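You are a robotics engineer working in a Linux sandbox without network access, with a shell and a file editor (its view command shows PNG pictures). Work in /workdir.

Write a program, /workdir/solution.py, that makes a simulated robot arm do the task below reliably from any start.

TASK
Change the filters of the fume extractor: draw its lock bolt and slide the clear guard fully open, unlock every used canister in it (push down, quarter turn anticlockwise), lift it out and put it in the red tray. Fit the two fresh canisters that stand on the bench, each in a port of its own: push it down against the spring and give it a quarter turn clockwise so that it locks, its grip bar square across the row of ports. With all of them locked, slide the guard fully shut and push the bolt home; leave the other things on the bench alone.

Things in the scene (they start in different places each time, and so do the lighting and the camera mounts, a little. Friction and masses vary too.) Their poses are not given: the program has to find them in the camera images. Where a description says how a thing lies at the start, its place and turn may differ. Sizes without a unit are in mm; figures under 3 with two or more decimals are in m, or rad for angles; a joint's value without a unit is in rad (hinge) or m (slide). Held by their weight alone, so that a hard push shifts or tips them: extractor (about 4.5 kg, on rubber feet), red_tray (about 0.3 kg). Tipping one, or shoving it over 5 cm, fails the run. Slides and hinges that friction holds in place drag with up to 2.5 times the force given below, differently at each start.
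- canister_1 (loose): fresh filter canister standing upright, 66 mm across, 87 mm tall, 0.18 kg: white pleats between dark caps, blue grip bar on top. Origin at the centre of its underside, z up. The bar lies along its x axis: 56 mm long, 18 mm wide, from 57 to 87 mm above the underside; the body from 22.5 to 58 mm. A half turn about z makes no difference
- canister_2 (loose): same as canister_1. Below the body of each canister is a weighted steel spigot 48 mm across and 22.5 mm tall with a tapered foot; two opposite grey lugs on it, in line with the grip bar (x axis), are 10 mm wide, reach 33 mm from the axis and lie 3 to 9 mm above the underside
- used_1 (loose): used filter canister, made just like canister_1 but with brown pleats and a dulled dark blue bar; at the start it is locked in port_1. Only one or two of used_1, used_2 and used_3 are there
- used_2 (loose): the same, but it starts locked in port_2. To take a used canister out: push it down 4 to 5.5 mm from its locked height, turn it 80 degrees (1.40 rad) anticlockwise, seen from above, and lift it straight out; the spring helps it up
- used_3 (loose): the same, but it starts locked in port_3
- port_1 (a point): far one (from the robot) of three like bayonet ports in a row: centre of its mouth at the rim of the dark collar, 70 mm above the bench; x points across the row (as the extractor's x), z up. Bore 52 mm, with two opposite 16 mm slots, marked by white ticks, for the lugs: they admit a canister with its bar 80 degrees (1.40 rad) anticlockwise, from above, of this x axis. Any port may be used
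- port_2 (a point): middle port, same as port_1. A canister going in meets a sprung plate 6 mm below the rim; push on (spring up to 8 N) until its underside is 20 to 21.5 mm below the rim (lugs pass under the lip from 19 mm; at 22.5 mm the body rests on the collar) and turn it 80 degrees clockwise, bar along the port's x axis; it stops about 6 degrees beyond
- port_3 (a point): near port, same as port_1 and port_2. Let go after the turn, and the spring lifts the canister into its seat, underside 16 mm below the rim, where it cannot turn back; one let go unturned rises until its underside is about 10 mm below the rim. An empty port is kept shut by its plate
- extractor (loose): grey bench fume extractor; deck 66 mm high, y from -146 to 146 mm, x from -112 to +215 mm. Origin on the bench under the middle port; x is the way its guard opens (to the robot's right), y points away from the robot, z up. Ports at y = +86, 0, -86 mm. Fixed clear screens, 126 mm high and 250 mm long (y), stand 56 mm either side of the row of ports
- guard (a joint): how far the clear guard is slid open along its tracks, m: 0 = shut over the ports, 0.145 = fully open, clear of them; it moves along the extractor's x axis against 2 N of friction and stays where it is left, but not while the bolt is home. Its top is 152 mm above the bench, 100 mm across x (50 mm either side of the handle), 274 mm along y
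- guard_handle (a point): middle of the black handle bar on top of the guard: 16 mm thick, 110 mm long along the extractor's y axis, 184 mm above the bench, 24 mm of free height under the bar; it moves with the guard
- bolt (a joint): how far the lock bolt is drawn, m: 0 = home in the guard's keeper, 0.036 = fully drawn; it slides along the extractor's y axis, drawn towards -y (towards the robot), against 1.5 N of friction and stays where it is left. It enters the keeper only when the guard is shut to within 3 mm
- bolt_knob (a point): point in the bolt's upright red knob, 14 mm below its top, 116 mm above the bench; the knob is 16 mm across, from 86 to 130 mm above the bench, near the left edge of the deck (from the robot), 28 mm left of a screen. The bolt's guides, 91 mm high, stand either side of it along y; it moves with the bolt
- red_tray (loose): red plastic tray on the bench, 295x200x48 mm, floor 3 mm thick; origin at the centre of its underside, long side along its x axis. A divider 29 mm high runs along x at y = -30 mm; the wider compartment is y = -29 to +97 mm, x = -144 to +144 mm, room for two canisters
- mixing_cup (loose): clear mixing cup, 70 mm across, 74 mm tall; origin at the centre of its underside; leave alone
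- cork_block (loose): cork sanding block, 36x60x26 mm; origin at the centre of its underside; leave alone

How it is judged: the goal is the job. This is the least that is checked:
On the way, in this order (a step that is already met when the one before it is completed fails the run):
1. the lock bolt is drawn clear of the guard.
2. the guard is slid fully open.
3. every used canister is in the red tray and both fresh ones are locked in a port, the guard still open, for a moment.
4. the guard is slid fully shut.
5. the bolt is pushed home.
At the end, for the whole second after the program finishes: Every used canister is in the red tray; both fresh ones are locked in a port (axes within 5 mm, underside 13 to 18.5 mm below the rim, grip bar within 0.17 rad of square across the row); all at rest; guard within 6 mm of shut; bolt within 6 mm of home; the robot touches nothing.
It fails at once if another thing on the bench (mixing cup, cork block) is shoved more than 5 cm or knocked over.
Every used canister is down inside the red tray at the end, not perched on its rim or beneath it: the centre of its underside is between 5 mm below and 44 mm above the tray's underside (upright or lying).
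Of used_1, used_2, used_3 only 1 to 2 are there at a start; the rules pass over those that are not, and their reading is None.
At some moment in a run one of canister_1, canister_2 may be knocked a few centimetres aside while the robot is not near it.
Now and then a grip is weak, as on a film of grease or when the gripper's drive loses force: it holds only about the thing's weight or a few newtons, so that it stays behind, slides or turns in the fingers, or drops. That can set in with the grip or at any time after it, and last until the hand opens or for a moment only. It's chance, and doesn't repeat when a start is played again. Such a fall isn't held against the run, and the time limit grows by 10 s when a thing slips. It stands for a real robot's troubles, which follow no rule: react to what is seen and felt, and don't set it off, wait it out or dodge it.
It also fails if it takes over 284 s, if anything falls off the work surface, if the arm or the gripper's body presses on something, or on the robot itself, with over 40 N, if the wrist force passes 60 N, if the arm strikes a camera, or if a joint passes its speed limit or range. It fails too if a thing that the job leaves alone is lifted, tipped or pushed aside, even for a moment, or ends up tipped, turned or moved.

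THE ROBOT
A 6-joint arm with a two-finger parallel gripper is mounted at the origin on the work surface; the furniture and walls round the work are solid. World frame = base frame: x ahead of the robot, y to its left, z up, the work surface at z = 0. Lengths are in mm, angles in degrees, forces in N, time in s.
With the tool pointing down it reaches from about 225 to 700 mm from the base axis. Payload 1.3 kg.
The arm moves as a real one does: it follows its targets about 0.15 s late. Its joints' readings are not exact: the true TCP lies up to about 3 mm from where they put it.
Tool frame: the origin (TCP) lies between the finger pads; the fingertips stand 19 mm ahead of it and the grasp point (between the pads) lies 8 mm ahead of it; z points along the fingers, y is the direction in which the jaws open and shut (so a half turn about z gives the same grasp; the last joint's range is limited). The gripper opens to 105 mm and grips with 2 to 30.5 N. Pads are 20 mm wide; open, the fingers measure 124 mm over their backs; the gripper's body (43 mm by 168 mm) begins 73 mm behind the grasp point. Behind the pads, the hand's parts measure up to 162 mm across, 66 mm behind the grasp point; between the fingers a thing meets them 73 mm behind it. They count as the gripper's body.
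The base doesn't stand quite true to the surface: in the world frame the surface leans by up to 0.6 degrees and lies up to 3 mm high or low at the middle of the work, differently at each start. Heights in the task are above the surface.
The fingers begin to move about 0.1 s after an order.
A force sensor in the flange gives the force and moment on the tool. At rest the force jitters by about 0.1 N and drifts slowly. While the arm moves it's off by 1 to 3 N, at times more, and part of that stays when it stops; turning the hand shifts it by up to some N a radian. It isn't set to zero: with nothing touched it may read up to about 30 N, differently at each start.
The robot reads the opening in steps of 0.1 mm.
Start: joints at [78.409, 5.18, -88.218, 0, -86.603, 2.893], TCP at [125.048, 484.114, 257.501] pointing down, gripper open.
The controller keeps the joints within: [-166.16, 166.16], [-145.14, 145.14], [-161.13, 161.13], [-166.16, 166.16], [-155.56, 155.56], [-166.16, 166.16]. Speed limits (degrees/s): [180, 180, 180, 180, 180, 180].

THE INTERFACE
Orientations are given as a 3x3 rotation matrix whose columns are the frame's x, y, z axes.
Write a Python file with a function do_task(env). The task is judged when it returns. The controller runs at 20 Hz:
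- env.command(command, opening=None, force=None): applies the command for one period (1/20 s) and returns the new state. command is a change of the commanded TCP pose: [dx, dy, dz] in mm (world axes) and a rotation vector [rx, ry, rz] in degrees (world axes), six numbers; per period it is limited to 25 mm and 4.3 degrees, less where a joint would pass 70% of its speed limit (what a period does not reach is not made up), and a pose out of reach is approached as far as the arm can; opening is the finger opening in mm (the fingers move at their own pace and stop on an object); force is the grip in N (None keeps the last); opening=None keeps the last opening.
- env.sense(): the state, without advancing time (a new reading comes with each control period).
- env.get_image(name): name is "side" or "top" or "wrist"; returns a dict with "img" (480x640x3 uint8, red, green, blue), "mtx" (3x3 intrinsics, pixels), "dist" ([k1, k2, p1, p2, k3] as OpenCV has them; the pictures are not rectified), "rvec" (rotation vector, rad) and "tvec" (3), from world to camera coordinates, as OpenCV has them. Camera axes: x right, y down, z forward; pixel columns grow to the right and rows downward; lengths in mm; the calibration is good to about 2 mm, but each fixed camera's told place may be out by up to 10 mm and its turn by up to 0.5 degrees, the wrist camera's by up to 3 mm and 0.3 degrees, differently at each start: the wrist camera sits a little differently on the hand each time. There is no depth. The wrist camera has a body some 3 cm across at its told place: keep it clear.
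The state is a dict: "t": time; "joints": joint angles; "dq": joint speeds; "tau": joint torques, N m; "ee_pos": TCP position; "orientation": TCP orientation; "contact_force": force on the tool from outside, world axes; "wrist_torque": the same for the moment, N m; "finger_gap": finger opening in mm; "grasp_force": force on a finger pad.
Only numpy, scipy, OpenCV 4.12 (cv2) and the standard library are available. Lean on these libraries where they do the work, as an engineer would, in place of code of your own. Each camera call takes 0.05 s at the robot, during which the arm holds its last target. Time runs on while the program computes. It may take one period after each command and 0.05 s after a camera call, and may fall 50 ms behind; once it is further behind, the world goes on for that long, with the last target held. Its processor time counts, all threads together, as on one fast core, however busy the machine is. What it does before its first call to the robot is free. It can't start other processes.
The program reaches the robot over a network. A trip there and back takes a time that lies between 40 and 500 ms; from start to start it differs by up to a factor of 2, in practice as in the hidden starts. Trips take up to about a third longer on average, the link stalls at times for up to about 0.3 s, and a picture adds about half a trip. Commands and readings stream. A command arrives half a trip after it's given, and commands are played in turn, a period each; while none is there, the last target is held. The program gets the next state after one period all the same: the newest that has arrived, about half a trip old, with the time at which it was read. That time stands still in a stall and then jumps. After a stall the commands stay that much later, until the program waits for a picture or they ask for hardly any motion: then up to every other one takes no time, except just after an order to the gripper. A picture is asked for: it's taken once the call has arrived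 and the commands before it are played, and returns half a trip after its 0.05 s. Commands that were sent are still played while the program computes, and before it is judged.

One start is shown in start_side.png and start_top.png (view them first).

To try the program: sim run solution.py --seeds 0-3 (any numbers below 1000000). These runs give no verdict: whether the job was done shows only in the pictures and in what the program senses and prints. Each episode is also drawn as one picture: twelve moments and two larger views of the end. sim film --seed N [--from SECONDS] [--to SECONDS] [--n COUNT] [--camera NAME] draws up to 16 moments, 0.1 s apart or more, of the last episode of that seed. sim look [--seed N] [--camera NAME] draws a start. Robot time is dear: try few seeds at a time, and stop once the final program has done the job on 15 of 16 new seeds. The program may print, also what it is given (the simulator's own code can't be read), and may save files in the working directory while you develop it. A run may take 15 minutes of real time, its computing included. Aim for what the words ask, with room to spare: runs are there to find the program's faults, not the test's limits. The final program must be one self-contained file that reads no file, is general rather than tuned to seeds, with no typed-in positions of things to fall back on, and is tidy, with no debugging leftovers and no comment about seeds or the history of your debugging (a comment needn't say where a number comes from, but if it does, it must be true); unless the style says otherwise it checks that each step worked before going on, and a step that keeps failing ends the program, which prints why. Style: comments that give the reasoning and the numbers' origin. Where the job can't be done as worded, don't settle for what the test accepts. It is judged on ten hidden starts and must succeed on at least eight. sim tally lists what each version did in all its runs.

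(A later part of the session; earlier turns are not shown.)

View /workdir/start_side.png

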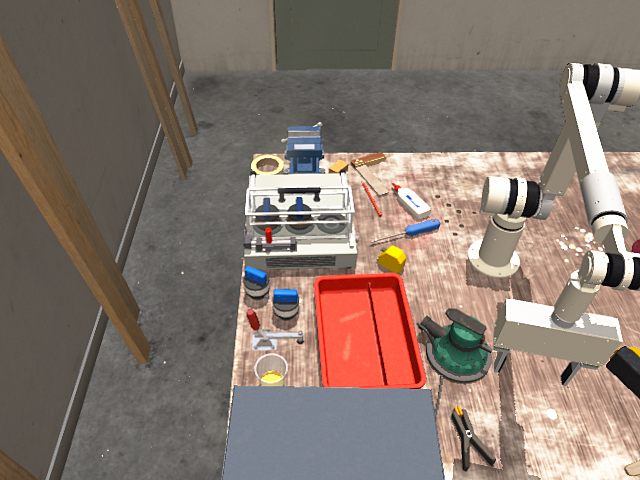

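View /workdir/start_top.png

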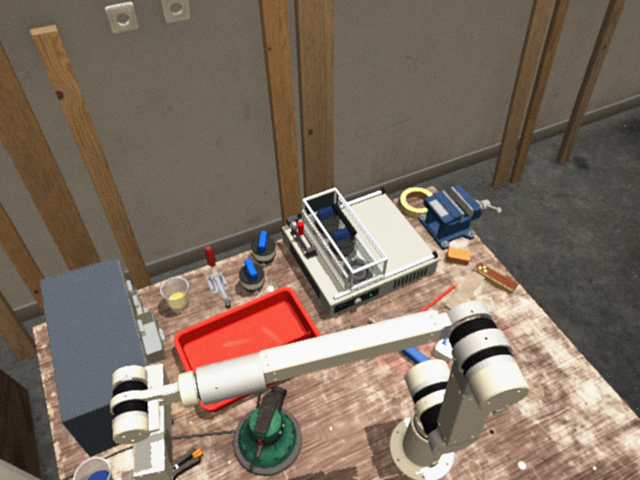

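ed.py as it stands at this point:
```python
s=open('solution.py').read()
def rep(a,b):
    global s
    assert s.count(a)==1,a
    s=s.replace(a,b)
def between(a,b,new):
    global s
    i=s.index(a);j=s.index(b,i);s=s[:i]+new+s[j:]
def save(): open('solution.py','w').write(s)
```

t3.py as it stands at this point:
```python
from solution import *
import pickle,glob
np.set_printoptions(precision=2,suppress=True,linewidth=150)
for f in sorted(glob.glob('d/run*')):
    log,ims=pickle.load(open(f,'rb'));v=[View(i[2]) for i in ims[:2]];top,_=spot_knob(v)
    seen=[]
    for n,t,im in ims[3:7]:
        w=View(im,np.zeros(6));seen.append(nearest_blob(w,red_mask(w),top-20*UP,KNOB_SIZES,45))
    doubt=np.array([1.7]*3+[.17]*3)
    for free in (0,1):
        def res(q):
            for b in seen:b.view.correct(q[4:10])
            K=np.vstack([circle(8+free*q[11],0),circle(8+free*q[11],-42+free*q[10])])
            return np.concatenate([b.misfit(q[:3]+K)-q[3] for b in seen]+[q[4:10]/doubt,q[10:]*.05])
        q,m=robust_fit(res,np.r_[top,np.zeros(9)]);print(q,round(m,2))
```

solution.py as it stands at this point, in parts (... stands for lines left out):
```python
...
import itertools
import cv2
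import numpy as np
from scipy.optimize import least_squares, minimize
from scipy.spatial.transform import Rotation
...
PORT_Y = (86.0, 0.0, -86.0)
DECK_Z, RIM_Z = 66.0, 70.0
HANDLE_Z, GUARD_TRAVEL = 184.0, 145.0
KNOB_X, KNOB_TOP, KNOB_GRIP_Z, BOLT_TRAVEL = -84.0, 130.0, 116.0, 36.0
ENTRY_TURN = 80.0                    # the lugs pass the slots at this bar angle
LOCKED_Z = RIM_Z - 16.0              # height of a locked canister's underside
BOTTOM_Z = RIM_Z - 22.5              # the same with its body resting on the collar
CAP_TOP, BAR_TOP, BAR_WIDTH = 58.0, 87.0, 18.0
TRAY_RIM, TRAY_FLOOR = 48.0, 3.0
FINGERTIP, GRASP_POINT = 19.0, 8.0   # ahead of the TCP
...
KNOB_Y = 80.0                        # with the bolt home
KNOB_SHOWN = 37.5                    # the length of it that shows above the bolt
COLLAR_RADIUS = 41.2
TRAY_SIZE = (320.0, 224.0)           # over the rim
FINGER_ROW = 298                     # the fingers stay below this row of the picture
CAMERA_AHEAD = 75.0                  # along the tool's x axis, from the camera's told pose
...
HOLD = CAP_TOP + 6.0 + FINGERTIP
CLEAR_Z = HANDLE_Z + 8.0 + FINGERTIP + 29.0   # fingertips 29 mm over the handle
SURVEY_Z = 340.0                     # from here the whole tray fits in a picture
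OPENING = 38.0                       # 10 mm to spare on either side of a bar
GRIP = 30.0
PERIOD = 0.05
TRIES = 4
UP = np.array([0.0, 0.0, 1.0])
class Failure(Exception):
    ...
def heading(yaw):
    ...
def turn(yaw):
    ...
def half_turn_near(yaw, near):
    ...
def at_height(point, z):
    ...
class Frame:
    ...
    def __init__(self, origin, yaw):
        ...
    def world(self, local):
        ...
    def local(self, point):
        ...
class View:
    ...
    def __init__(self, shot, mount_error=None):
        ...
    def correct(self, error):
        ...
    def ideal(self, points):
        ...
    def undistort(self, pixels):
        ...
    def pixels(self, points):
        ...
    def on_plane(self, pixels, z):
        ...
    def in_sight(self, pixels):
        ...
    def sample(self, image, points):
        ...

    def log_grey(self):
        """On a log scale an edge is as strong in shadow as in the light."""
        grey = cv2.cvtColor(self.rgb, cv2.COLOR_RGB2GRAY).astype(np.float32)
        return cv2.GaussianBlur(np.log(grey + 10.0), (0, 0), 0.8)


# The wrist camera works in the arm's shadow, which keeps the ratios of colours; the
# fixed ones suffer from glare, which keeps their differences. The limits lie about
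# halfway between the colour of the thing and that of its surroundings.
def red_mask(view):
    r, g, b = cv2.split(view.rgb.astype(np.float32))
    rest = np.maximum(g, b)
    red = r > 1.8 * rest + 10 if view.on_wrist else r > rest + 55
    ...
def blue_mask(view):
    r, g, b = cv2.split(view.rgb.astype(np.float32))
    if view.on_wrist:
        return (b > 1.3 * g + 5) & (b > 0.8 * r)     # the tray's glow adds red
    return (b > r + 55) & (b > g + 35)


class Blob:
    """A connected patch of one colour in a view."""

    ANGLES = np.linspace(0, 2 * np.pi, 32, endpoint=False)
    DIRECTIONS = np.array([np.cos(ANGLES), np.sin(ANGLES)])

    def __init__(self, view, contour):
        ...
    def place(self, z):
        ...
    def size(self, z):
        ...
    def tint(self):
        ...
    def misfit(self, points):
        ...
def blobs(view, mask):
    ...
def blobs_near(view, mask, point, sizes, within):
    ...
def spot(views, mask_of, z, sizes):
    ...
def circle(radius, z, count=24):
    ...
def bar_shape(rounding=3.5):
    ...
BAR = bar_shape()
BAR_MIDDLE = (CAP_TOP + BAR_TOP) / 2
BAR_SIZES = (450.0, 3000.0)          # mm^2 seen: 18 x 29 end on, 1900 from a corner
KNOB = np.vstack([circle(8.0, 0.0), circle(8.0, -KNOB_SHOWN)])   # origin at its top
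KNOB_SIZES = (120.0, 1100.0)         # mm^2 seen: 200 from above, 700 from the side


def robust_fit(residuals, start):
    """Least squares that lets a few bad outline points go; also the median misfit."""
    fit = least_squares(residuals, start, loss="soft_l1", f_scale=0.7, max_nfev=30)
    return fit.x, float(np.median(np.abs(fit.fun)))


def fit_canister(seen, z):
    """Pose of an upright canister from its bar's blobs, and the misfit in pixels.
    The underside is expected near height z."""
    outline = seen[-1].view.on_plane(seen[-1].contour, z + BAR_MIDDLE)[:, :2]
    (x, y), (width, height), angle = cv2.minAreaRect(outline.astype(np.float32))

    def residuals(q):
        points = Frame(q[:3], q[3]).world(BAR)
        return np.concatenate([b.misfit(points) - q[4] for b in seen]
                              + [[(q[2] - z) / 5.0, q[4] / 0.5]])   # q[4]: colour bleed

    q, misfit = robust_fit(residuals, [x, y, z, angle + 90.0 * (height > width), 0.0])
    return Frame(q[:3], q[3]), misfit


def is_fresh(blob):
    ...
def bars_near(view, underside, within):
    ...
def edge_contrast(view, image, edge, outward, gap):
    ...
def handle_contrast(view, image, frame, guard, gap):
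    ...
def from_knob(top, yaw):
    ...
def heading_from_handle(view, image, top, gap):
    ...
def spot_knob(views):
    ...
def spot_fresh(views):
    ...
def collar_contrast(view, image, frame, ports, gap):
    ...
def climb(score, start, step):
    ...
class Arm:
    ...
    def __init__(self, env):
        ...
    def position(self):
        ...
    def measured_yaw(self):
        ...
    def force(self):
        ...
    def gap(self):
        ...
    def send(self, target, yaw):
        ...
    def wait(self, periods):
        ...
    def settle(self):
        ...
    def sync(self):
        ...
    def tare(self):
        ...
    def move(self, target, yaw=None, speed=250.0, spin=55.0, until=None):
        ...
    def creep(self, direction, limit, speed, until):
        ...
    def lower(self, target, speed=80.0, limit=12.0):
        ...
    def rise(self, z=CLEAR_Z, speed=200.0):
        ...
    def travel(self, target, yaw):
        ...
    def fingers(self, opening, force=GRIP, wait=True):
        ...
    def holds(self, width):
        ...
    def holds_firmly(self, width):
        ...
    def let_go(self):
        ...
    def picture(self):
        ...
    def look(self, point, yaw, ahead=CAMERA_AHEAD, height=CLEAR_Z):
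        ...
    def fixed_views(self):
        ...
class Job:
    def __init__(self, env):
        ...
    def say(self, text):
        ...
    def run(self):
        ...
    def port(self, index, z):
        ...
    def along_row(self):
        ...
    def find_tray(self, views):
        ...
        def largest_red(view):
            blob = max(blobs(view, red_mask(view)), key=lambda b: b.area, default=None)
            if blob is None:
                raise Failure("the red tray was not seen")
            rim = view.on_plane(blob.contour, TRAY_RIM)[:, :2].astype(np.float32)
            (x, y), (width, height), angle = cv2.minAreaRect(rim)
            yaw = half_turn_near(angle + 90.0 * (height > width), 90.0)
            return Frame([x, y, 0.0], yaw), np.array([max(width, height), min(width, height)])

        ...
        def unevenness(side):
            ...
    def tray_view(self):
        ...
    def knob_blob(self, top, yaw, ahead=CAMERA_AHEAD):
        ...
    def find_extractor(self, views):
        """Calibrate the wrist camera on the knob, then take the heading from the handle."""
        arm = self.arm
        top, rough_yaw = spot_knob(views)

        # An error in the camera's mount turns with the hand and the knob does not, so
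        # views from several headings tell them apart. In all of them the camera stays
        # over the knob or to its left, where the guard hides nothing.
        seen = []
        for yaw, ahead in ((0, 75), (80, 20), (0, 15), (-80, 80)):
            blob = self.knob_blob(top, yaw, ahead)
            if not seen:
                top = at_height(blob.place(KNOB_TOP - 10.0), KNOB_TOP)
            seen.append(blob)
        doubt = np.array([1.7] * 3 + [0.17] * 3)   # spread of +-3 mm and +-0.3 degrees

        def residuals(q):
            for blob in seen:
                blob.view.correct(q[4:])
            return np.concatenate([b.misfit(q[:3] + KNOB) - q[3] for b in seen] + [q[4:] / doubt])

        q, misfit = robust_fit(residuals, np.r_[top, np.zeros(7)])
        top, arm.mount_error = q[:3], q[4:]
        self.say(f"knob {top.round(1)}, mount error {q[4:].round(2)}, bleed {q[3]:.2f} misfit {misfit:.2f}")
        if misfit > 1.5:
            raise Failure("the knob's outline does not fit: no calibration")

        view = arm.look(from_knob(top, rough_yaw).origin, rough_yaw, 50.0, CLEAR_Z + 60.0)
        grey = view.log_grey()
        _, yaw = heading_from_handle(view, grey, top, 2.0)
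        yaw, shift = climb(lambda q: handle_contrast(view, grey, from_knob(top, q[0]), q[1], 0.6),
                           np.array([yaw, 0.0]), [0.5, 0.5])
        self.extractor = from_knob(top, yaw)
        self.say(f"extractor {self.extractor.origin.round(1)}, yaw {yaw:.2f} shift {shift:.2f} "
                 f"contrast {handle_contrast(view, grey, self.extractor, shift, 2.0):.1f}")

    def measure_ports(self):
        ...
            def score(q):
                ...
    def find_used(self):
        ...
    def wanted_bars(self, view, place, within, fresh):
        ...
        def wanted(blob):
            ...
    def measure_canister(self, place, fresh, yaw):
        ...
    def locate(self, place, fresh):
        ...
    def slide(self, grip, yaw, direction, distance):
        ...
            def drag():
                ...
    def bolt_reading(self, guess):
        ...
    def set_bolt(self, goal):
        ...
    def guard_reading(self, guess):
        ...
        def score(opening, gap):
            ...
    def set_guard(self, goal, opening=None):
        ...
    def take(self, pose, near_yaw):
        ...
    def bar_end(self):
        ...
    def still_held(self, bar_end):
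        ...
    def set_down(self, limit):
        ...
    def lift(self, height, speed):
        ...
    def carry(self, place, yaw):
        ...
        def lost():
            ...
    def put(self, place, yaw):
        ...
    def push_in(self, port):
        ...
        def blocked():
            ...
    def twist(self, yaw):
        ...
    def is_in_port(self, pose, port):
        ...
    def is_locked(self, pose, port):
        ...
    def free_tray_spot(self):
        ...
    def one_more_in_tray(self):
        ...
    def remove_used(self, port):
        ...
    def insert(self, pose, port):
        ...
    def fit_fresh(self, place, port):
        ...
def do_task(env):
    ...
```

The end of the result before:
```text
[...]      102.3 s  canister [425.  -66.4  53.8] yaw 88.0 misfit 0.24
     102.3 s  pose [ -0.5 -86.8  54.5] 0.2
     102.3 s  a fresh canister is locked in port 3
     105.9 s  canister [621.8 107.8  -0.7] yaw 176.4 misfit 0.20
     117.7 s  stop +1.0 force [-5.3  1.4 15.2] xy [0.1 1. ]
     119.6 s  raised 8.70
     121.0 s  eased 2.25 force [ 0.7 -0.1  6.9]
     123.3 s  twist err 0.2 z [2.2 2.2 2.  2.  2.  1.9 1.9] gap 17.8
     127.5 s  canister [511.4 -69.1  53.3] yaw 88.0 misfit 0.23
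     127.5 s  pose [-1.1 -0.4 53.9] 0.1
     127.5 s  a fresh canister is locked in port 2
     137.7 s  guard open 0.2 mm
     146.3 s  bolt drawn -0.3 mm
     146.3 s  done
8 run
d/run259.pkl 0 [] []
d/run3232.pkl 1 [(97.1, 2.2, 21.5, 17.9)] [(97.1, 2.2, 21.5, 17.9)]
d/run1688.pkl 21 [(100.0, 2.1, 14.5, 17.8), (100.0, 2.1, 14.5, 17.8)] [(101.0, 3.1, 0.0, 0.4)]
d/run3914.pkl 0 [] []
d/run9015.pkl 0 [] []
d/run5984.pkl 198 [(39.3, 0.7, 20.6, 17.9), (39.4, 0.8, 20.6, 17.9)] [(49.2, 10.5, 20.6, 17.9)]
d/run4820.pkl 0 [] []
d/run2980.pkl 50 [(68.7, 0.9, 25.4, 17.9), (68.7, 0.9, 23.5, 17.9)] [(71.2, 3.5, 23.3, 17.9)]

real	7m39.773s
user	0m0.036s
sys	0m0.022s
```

```bash
cd /workdir; grep knob d/o.txt; cat > t5.py <<'E'
from solution import *
import pickle,sys
R=[]
for k in sys.argv[1:]:
    log,ims=pickle.load(open(f'd/run{k}.pkl','rb'));v=[View(i[2]) for i in ims[:2]];top,_=spot_knob(v);T=[]
    for n,t,im in ims[3:7]:
        w=View(im,np.zeros(6));b=blobs_near(w,red_mask(w),top-20*UP,KNOB_SIZES,50)[0]
        c=b.middle.round();a=cv2.resize(cv2.getRectSubPix(w.rgb,(101,101),tuple(c)),None,fx=4,fy=4,interpolation=cv2.INTER_NEAREST)[...,::-1].copy()
        cv2.polylines(a,[((b.contour-c+50.5)*4).astype(np.int32)],1,(0,255,0));T.append(a)
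    R.append(np.hstack(T))
cv2.imwrite('d/v.png',np.vstack(R))
E
python3 t5.py 5984 9015 2980
```

View /workdir/d/v.png

```text
      11.5 s  knob [582.7   6.7 126.6], mount error [ 1.37 -0.96 -0.22  0.02  0.1  -0.03], bleed 0.75 misfit 0.30
      11.1 s  knob [590.3  11.7 128.4], mount error [ 0.29 -0.42 -0.12 -0.03  0.03  0.02], bleed 0.43 misfit 0.19
      11.4 s  knob [578.5  23.1 126.1], mount error [ 0.57 -0.44 -0.08  0.04 -0.05 -0.23], bleed 0.52 misfit 0.25
      11.3 s  knob [588.6  15.3 138.9], mount error [-1.32 25.19  0.37  5.57 -0.05 -0.25], bleed 3.29 misfit 1.00
      10.9 s  knob [603.   -1.1 125.2], mount error [ 0.93 -1.47 -0.27  0.03  0.22 -0.05], bleed 0.56 misfit 0.26
      11.2 s  knob [603.5  21.9 122. ], mount error [-1.42 -2.04 -0.3   0.07 -0.08 -0.11], bleed 0.47 misfit 0.28
      11.0 s  knob [584.2  14.4 129.6], mount error [ 0.01  0.93  0.23 -0.01  0.01 -0.19], bleed 0.68 misfit 0.25
      11.2 s  knob [595.1  11.4 126.5], mount error [-2.32  0.48  0.14  0.01  0.03 -0.1 ], bleed 0.62 misfit 0.20
```

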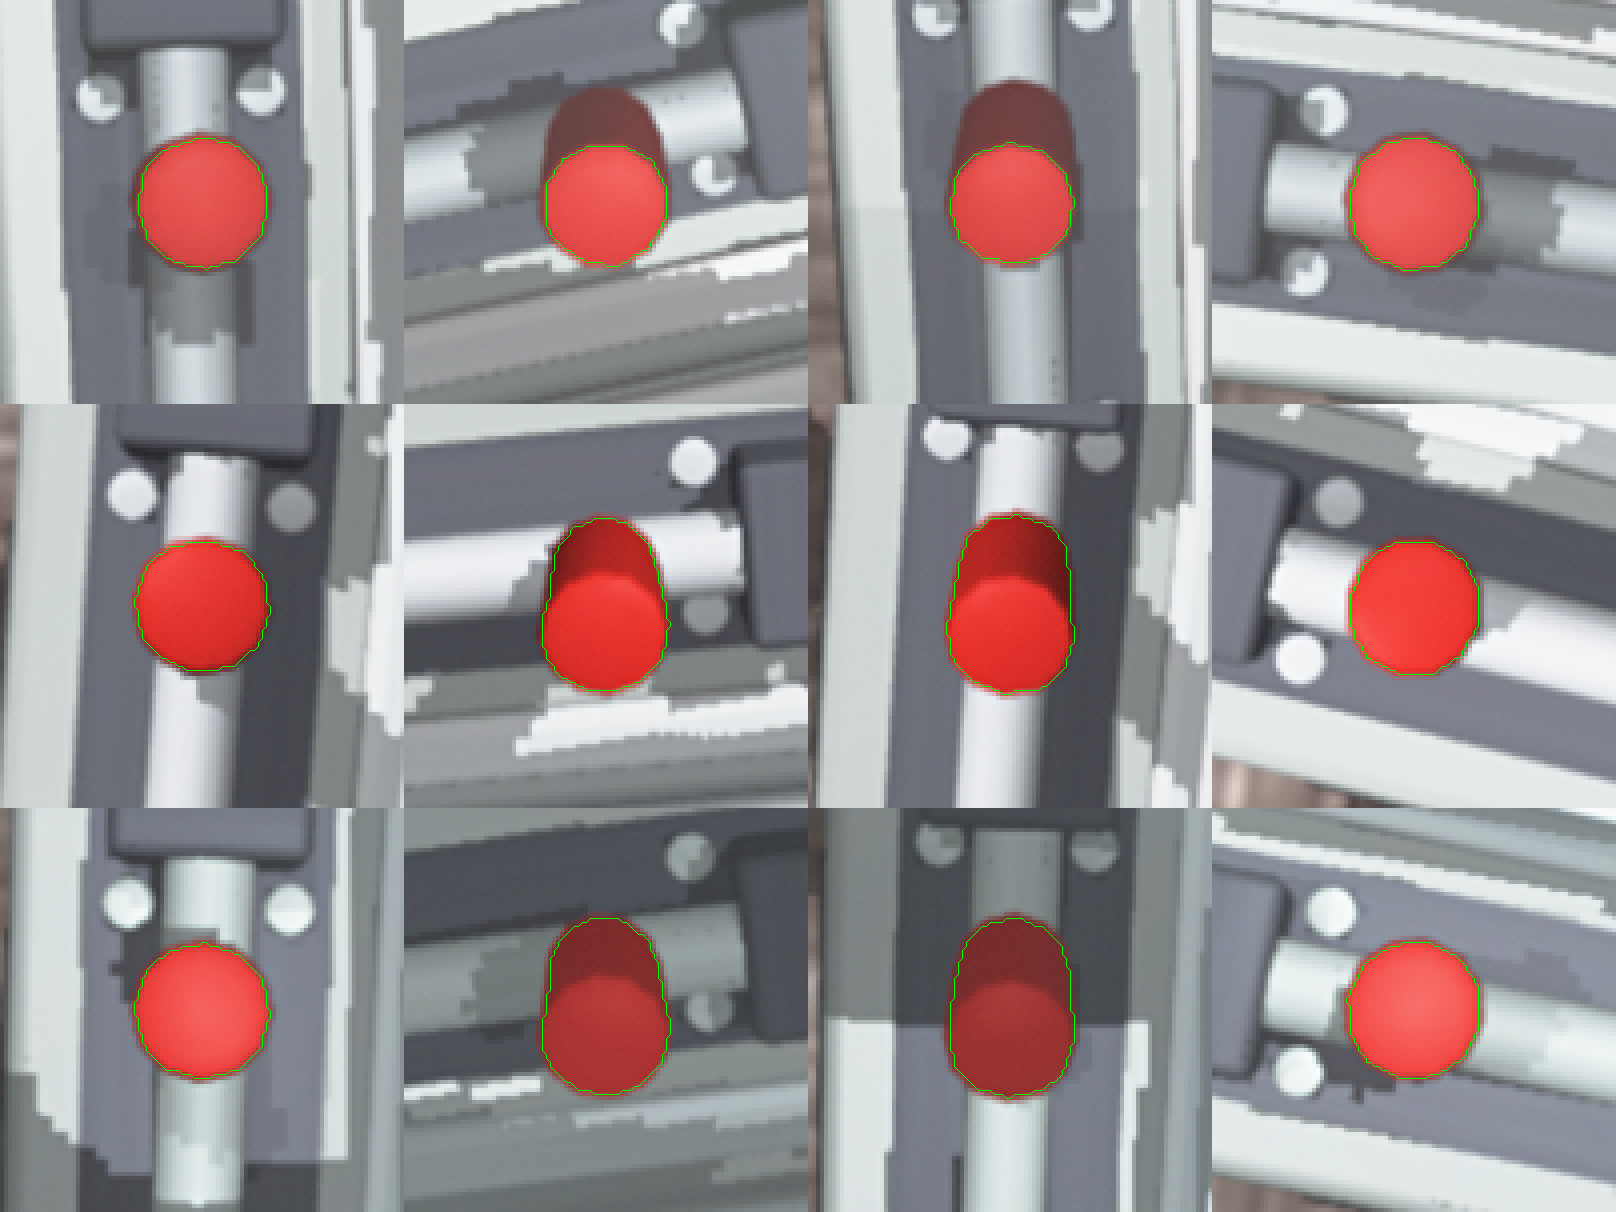

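```bash
cd /workdir; python3 - <<'E'
from ed import *
between("# The wrist camera works in the arm's shadow","class Blob:",'''def patches(excess, floor):
    """Where one colour exceeds the others by more than `floor`. Haze and shadow call
    for a low floor, so the blurred rim is trimmed back to half the nearby excess."""
    loose = (excess > floor).astype(np.uint8)
    core = cv2.erode(loose, None, iterations=2)
    return (core > 0) | ((loose > 0) & (excess > 0.5 * cv2.dilate(excess, None, iterations=2)))


# The fixed cameras see things well lit, where colours differ by 100 and more. The wrist
# camera often sees them in the arm's shadow, so its floor goes with the brightness.
def red_mask(view, strength=0.25):
    r, g, b = cv2.split(view.rgb.astype(np.float32))
    rest = np.maximum(g, b)
    return patches(r - rest, 8 + strength * rest if view.on_wrist else 55) & (g < b + 30)


def blue_mask(view):
    r, g, b = cv2.split(view.rgb.astype(np.float32))
    if view.on_wrist:
        return patches(b - g, 6 + 0.2 * g) & (b > 0.8 * r)    # the tray's glow adds red
    return patches(b - g, 35) & (b > r + 55)


''')
rep("            blob = max(blobs(view, red_mask(view)), key=lambda b: b.area, default=None)",
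"""            mask = red_mask(view, strength=0.65)     # more than the reddish bench
            blob = max(blobs(view, mask), key=lambda b: b.area, default=None)""")
rep('''def robust_fit(residuals, start):''','''def robust_fit(residuals, start, limits=np.inf):''')
rep('''start, loss="soft_l1", f_scale=0.7, max_nfev=30)''','''start, bounds=(-limits, limits),
                        loss="soft_l1", f_scale=0.7, max_nfev=30)''')
between("        doubt = np.array([1.7]","        view = arm.look(from_knob",'''        top, arm.mount_error, misfit = calibrate(seen, top)
        self.say(f"knob {top.round(1)}, mount error {arm.mount_error.round(2)}, misfit {misfit:.2f}")
        if misfit > 1.0:
            raise Failure("the knob's outline does not fit: the wrist camera is not calibrated")

''')
rep("def fit_canister(",'''def calibrate(seen, top):
    """The knob's top, the wrist camera's mount error and the misfit in pixels that best
    explain the knob's blobs."""
    worst = np.array([3.0] * 3 + [0.3] * 3)     # as the task gives it

    def residuals(q):
        for blob in seen:
            blob.view.correct(q[4:])
        return np.concatenate([b.misfit(q[:3] + KNOB) - q[3] for b in seen]   # q[3]: bleed
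                              + [2.0 * q[4:] / worst])

    q, misfit = robust_fit(residuals, np.r_[top, np.zeros(7)], np.r_[[np.inf] * 4, 1.3 * worst])
    return q[:3], q[4:], misfit


def fit_canister(''')
save()
E
cat > t3.py <<'E'
import solution
from solution import *
import pickle,glob
np.set_printoptions(precision=2,suppress=True,linewidth=150)
class E: 
    def sense(s): return dict(ee_pos=[0,0,0],orientation=np.eye(3),t=0)
for f in sorted(glob.glob('d/run*')):
    log,ims=pickle.load(open(f,'rb'));v=[View(i[2]) for i in ims[:2]];top,yaw=spot_knob(v);fr=spot_fresh(v)
    j=Job(E());it=iter(ims[2:]);j.arm.look=lambda *a,**k:View(next(it)[2],j.arm.mount_error);out=[];j.say=out.append
    j.find_tray(v);j.find_extractor(v);print(f,np.round(fr)[:,:2].ravel(),out[0][-32:],'\n  ',out[1],out[2][-50:])
    W=[View(i,j.arm.mount_error) for n,t,i in ims[10:]]
    it=iter(ims[10:]);j.find_used();p=min(j.taken)
    seen=[bars_near(w,j.port(p,54),30)[0] for w in W[1:3]];c,m=fit_canister(seen,j.port(p,54)[2])
    print('   used',j.taken,j.extractor.local(c.origin)-[0,PORT_Y[p],54],round(half_turn_near(c.yaw-j.extractor.yaw,0),2),round(m,2),'tint',[round(-r/(b-r),2) for r,b in [s.tint() for s in seen]])
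E
python3 t3.py
```

```text
d/run13639.pkl [527. 134. 613. 125.] size [317. 222.], wide side -1.0 
   knob [598.8  -2.5 127.6], mount error [-0.32 -0.76 -0.18 -0.33  0.02 -0.02], misfit 0.19 -81.3  -2.4], yaw -93.61 shift -0.16 contrast 69.3
   used {0} [-0.04 -0.19  0.44] -0.05 0.21 tint [np.float64(0.24), np.float64(0.17)]
d/run1688.pkl [544. 181. 618. 105.] size [317. 223.], wide side -1.0 
   knob [582.8   6.6 126.5], mount error [ 1.39 -1.29 -0.24 -0.06  0.1  -0.07], misfit 0.25 -83.1  -3.5], yaw -85.74 shift -0.05 contrast 62.9
   used {0, 2} [-0.   -0.03  1.04] 0.09 0.28 tint [np.float64(0.23), np.float64(0.23)]
d/run259.pkl [511. 124. 634. 128.] size [317. 222.], wide side -1.0 
   knob [578.5  23.2 126.7], mount error [-0.29 -0.98 -0.21 -0.1   0.12 -0.06], misfit 0.31  -64.3  -3.3], yaw -87.43 shift 0.30 contrast 73.8
   used {2} [0.84 0.38 1.35] 0.08 0.21 tint [np.float64(0.27), np.float64(0.25)]
d/run2595.pkl [520. 184. 615. 152.] size [317. 222.], wide side -1.0 
   knob [605.5  28.2 124.3], mount error [-1.36  0.9   0.21 -0.33  0.06 -0.33], misfit 0.27  -53.3  -5.7], yaw -91.76 shift 0.54 contrast 73.1
   used {1} [ 0.16 -0.08  1.77] 0.09 0.25 tint [np.float64(0.25), np.float64(0.26)]
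d/run2980.pkl [551. 172. 625. 106.] size [318. 223.], wide side -1.0 
   knob [595.1  11.3 126.3], mount error [-2.26 -0.08 -0.02 -0.12  0.03 -0.15], misfit 0.22  -69.7  -3.7], yaw -92.12 shift 0.15 contrast 57.2
   used {1} [0.22 0.15 2.67] 0.11 0.25 tint [np.float64(0.22), np.float64(0.22)]
d/run3232.pkl [557. 109. 627. 172.] size [319. 223.], wide side -1.0 
   knob [590.2  11.7 128.3], mount error [ 0.34 -0.67 -0.17 -0.1   0.02 -0.01], misfit 0.25  -69.1  -1.7], yaw -92.30 shift 0.50 contrast 61.9
   used {1, 2} [ 0.18 -0.17  1.28] 0.11 0.25 tint [np.float64(0.23), np.float64(0.26)]
d/run3914.pkl [526. 111. 636. 106.] size [318. 223.], wide side -1.0 
   knob [603.   -1.1 125.1], mount error [ 0.72 -1.73 -0.26 -0.04  0.27 -0.08], misfit 0.29  -80.9  -4.9], yaw -92.97 shift 0.00 contrast 67.1
   used {1, 2} [-0.05 -0.14  1.37] -0.08 0.36 tint [np.float64(0.25), np.float64(0.25)]
d/run452.pkl [546.  92. 649. 128.] size [317. 222.], wide side -1.0 
   knob [586.  -11.  124.9], mount error [-1.12 -1.93 -0.27  0.01 -0.   -0.14], misfit 0.26  -89.6  -5.1], yaw -93.75 shift 0.62 contrast 71.3
   used {2} [0.82 0.33 1.8 ] 0.06 0.21 tint [np.float64(0.27), np.float64(0.25)]
Traceback (most recent call last):
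  File "/workdir/t3.py", line 10, in <module>
    j.find_tray(v);j.find_extractor(v);print(f,np.round(fr)[:,:2].ravel(),out[0][-32:],'\n  ',out[1],out[2][-50:])
                   ~~~~~~~~~~~~~~~~^^^
  File "/workdir/solution.py", line 629, in find_extractor
    blob = self.knob_blob(top, yaw, ahead)
  File "/workdir/solution.py", line 616, in knob_blob
    raise Failure("the wrist camera does not see the bolt's knob")
solution.Failure: the wrist camera does not see the bolt's knob
```

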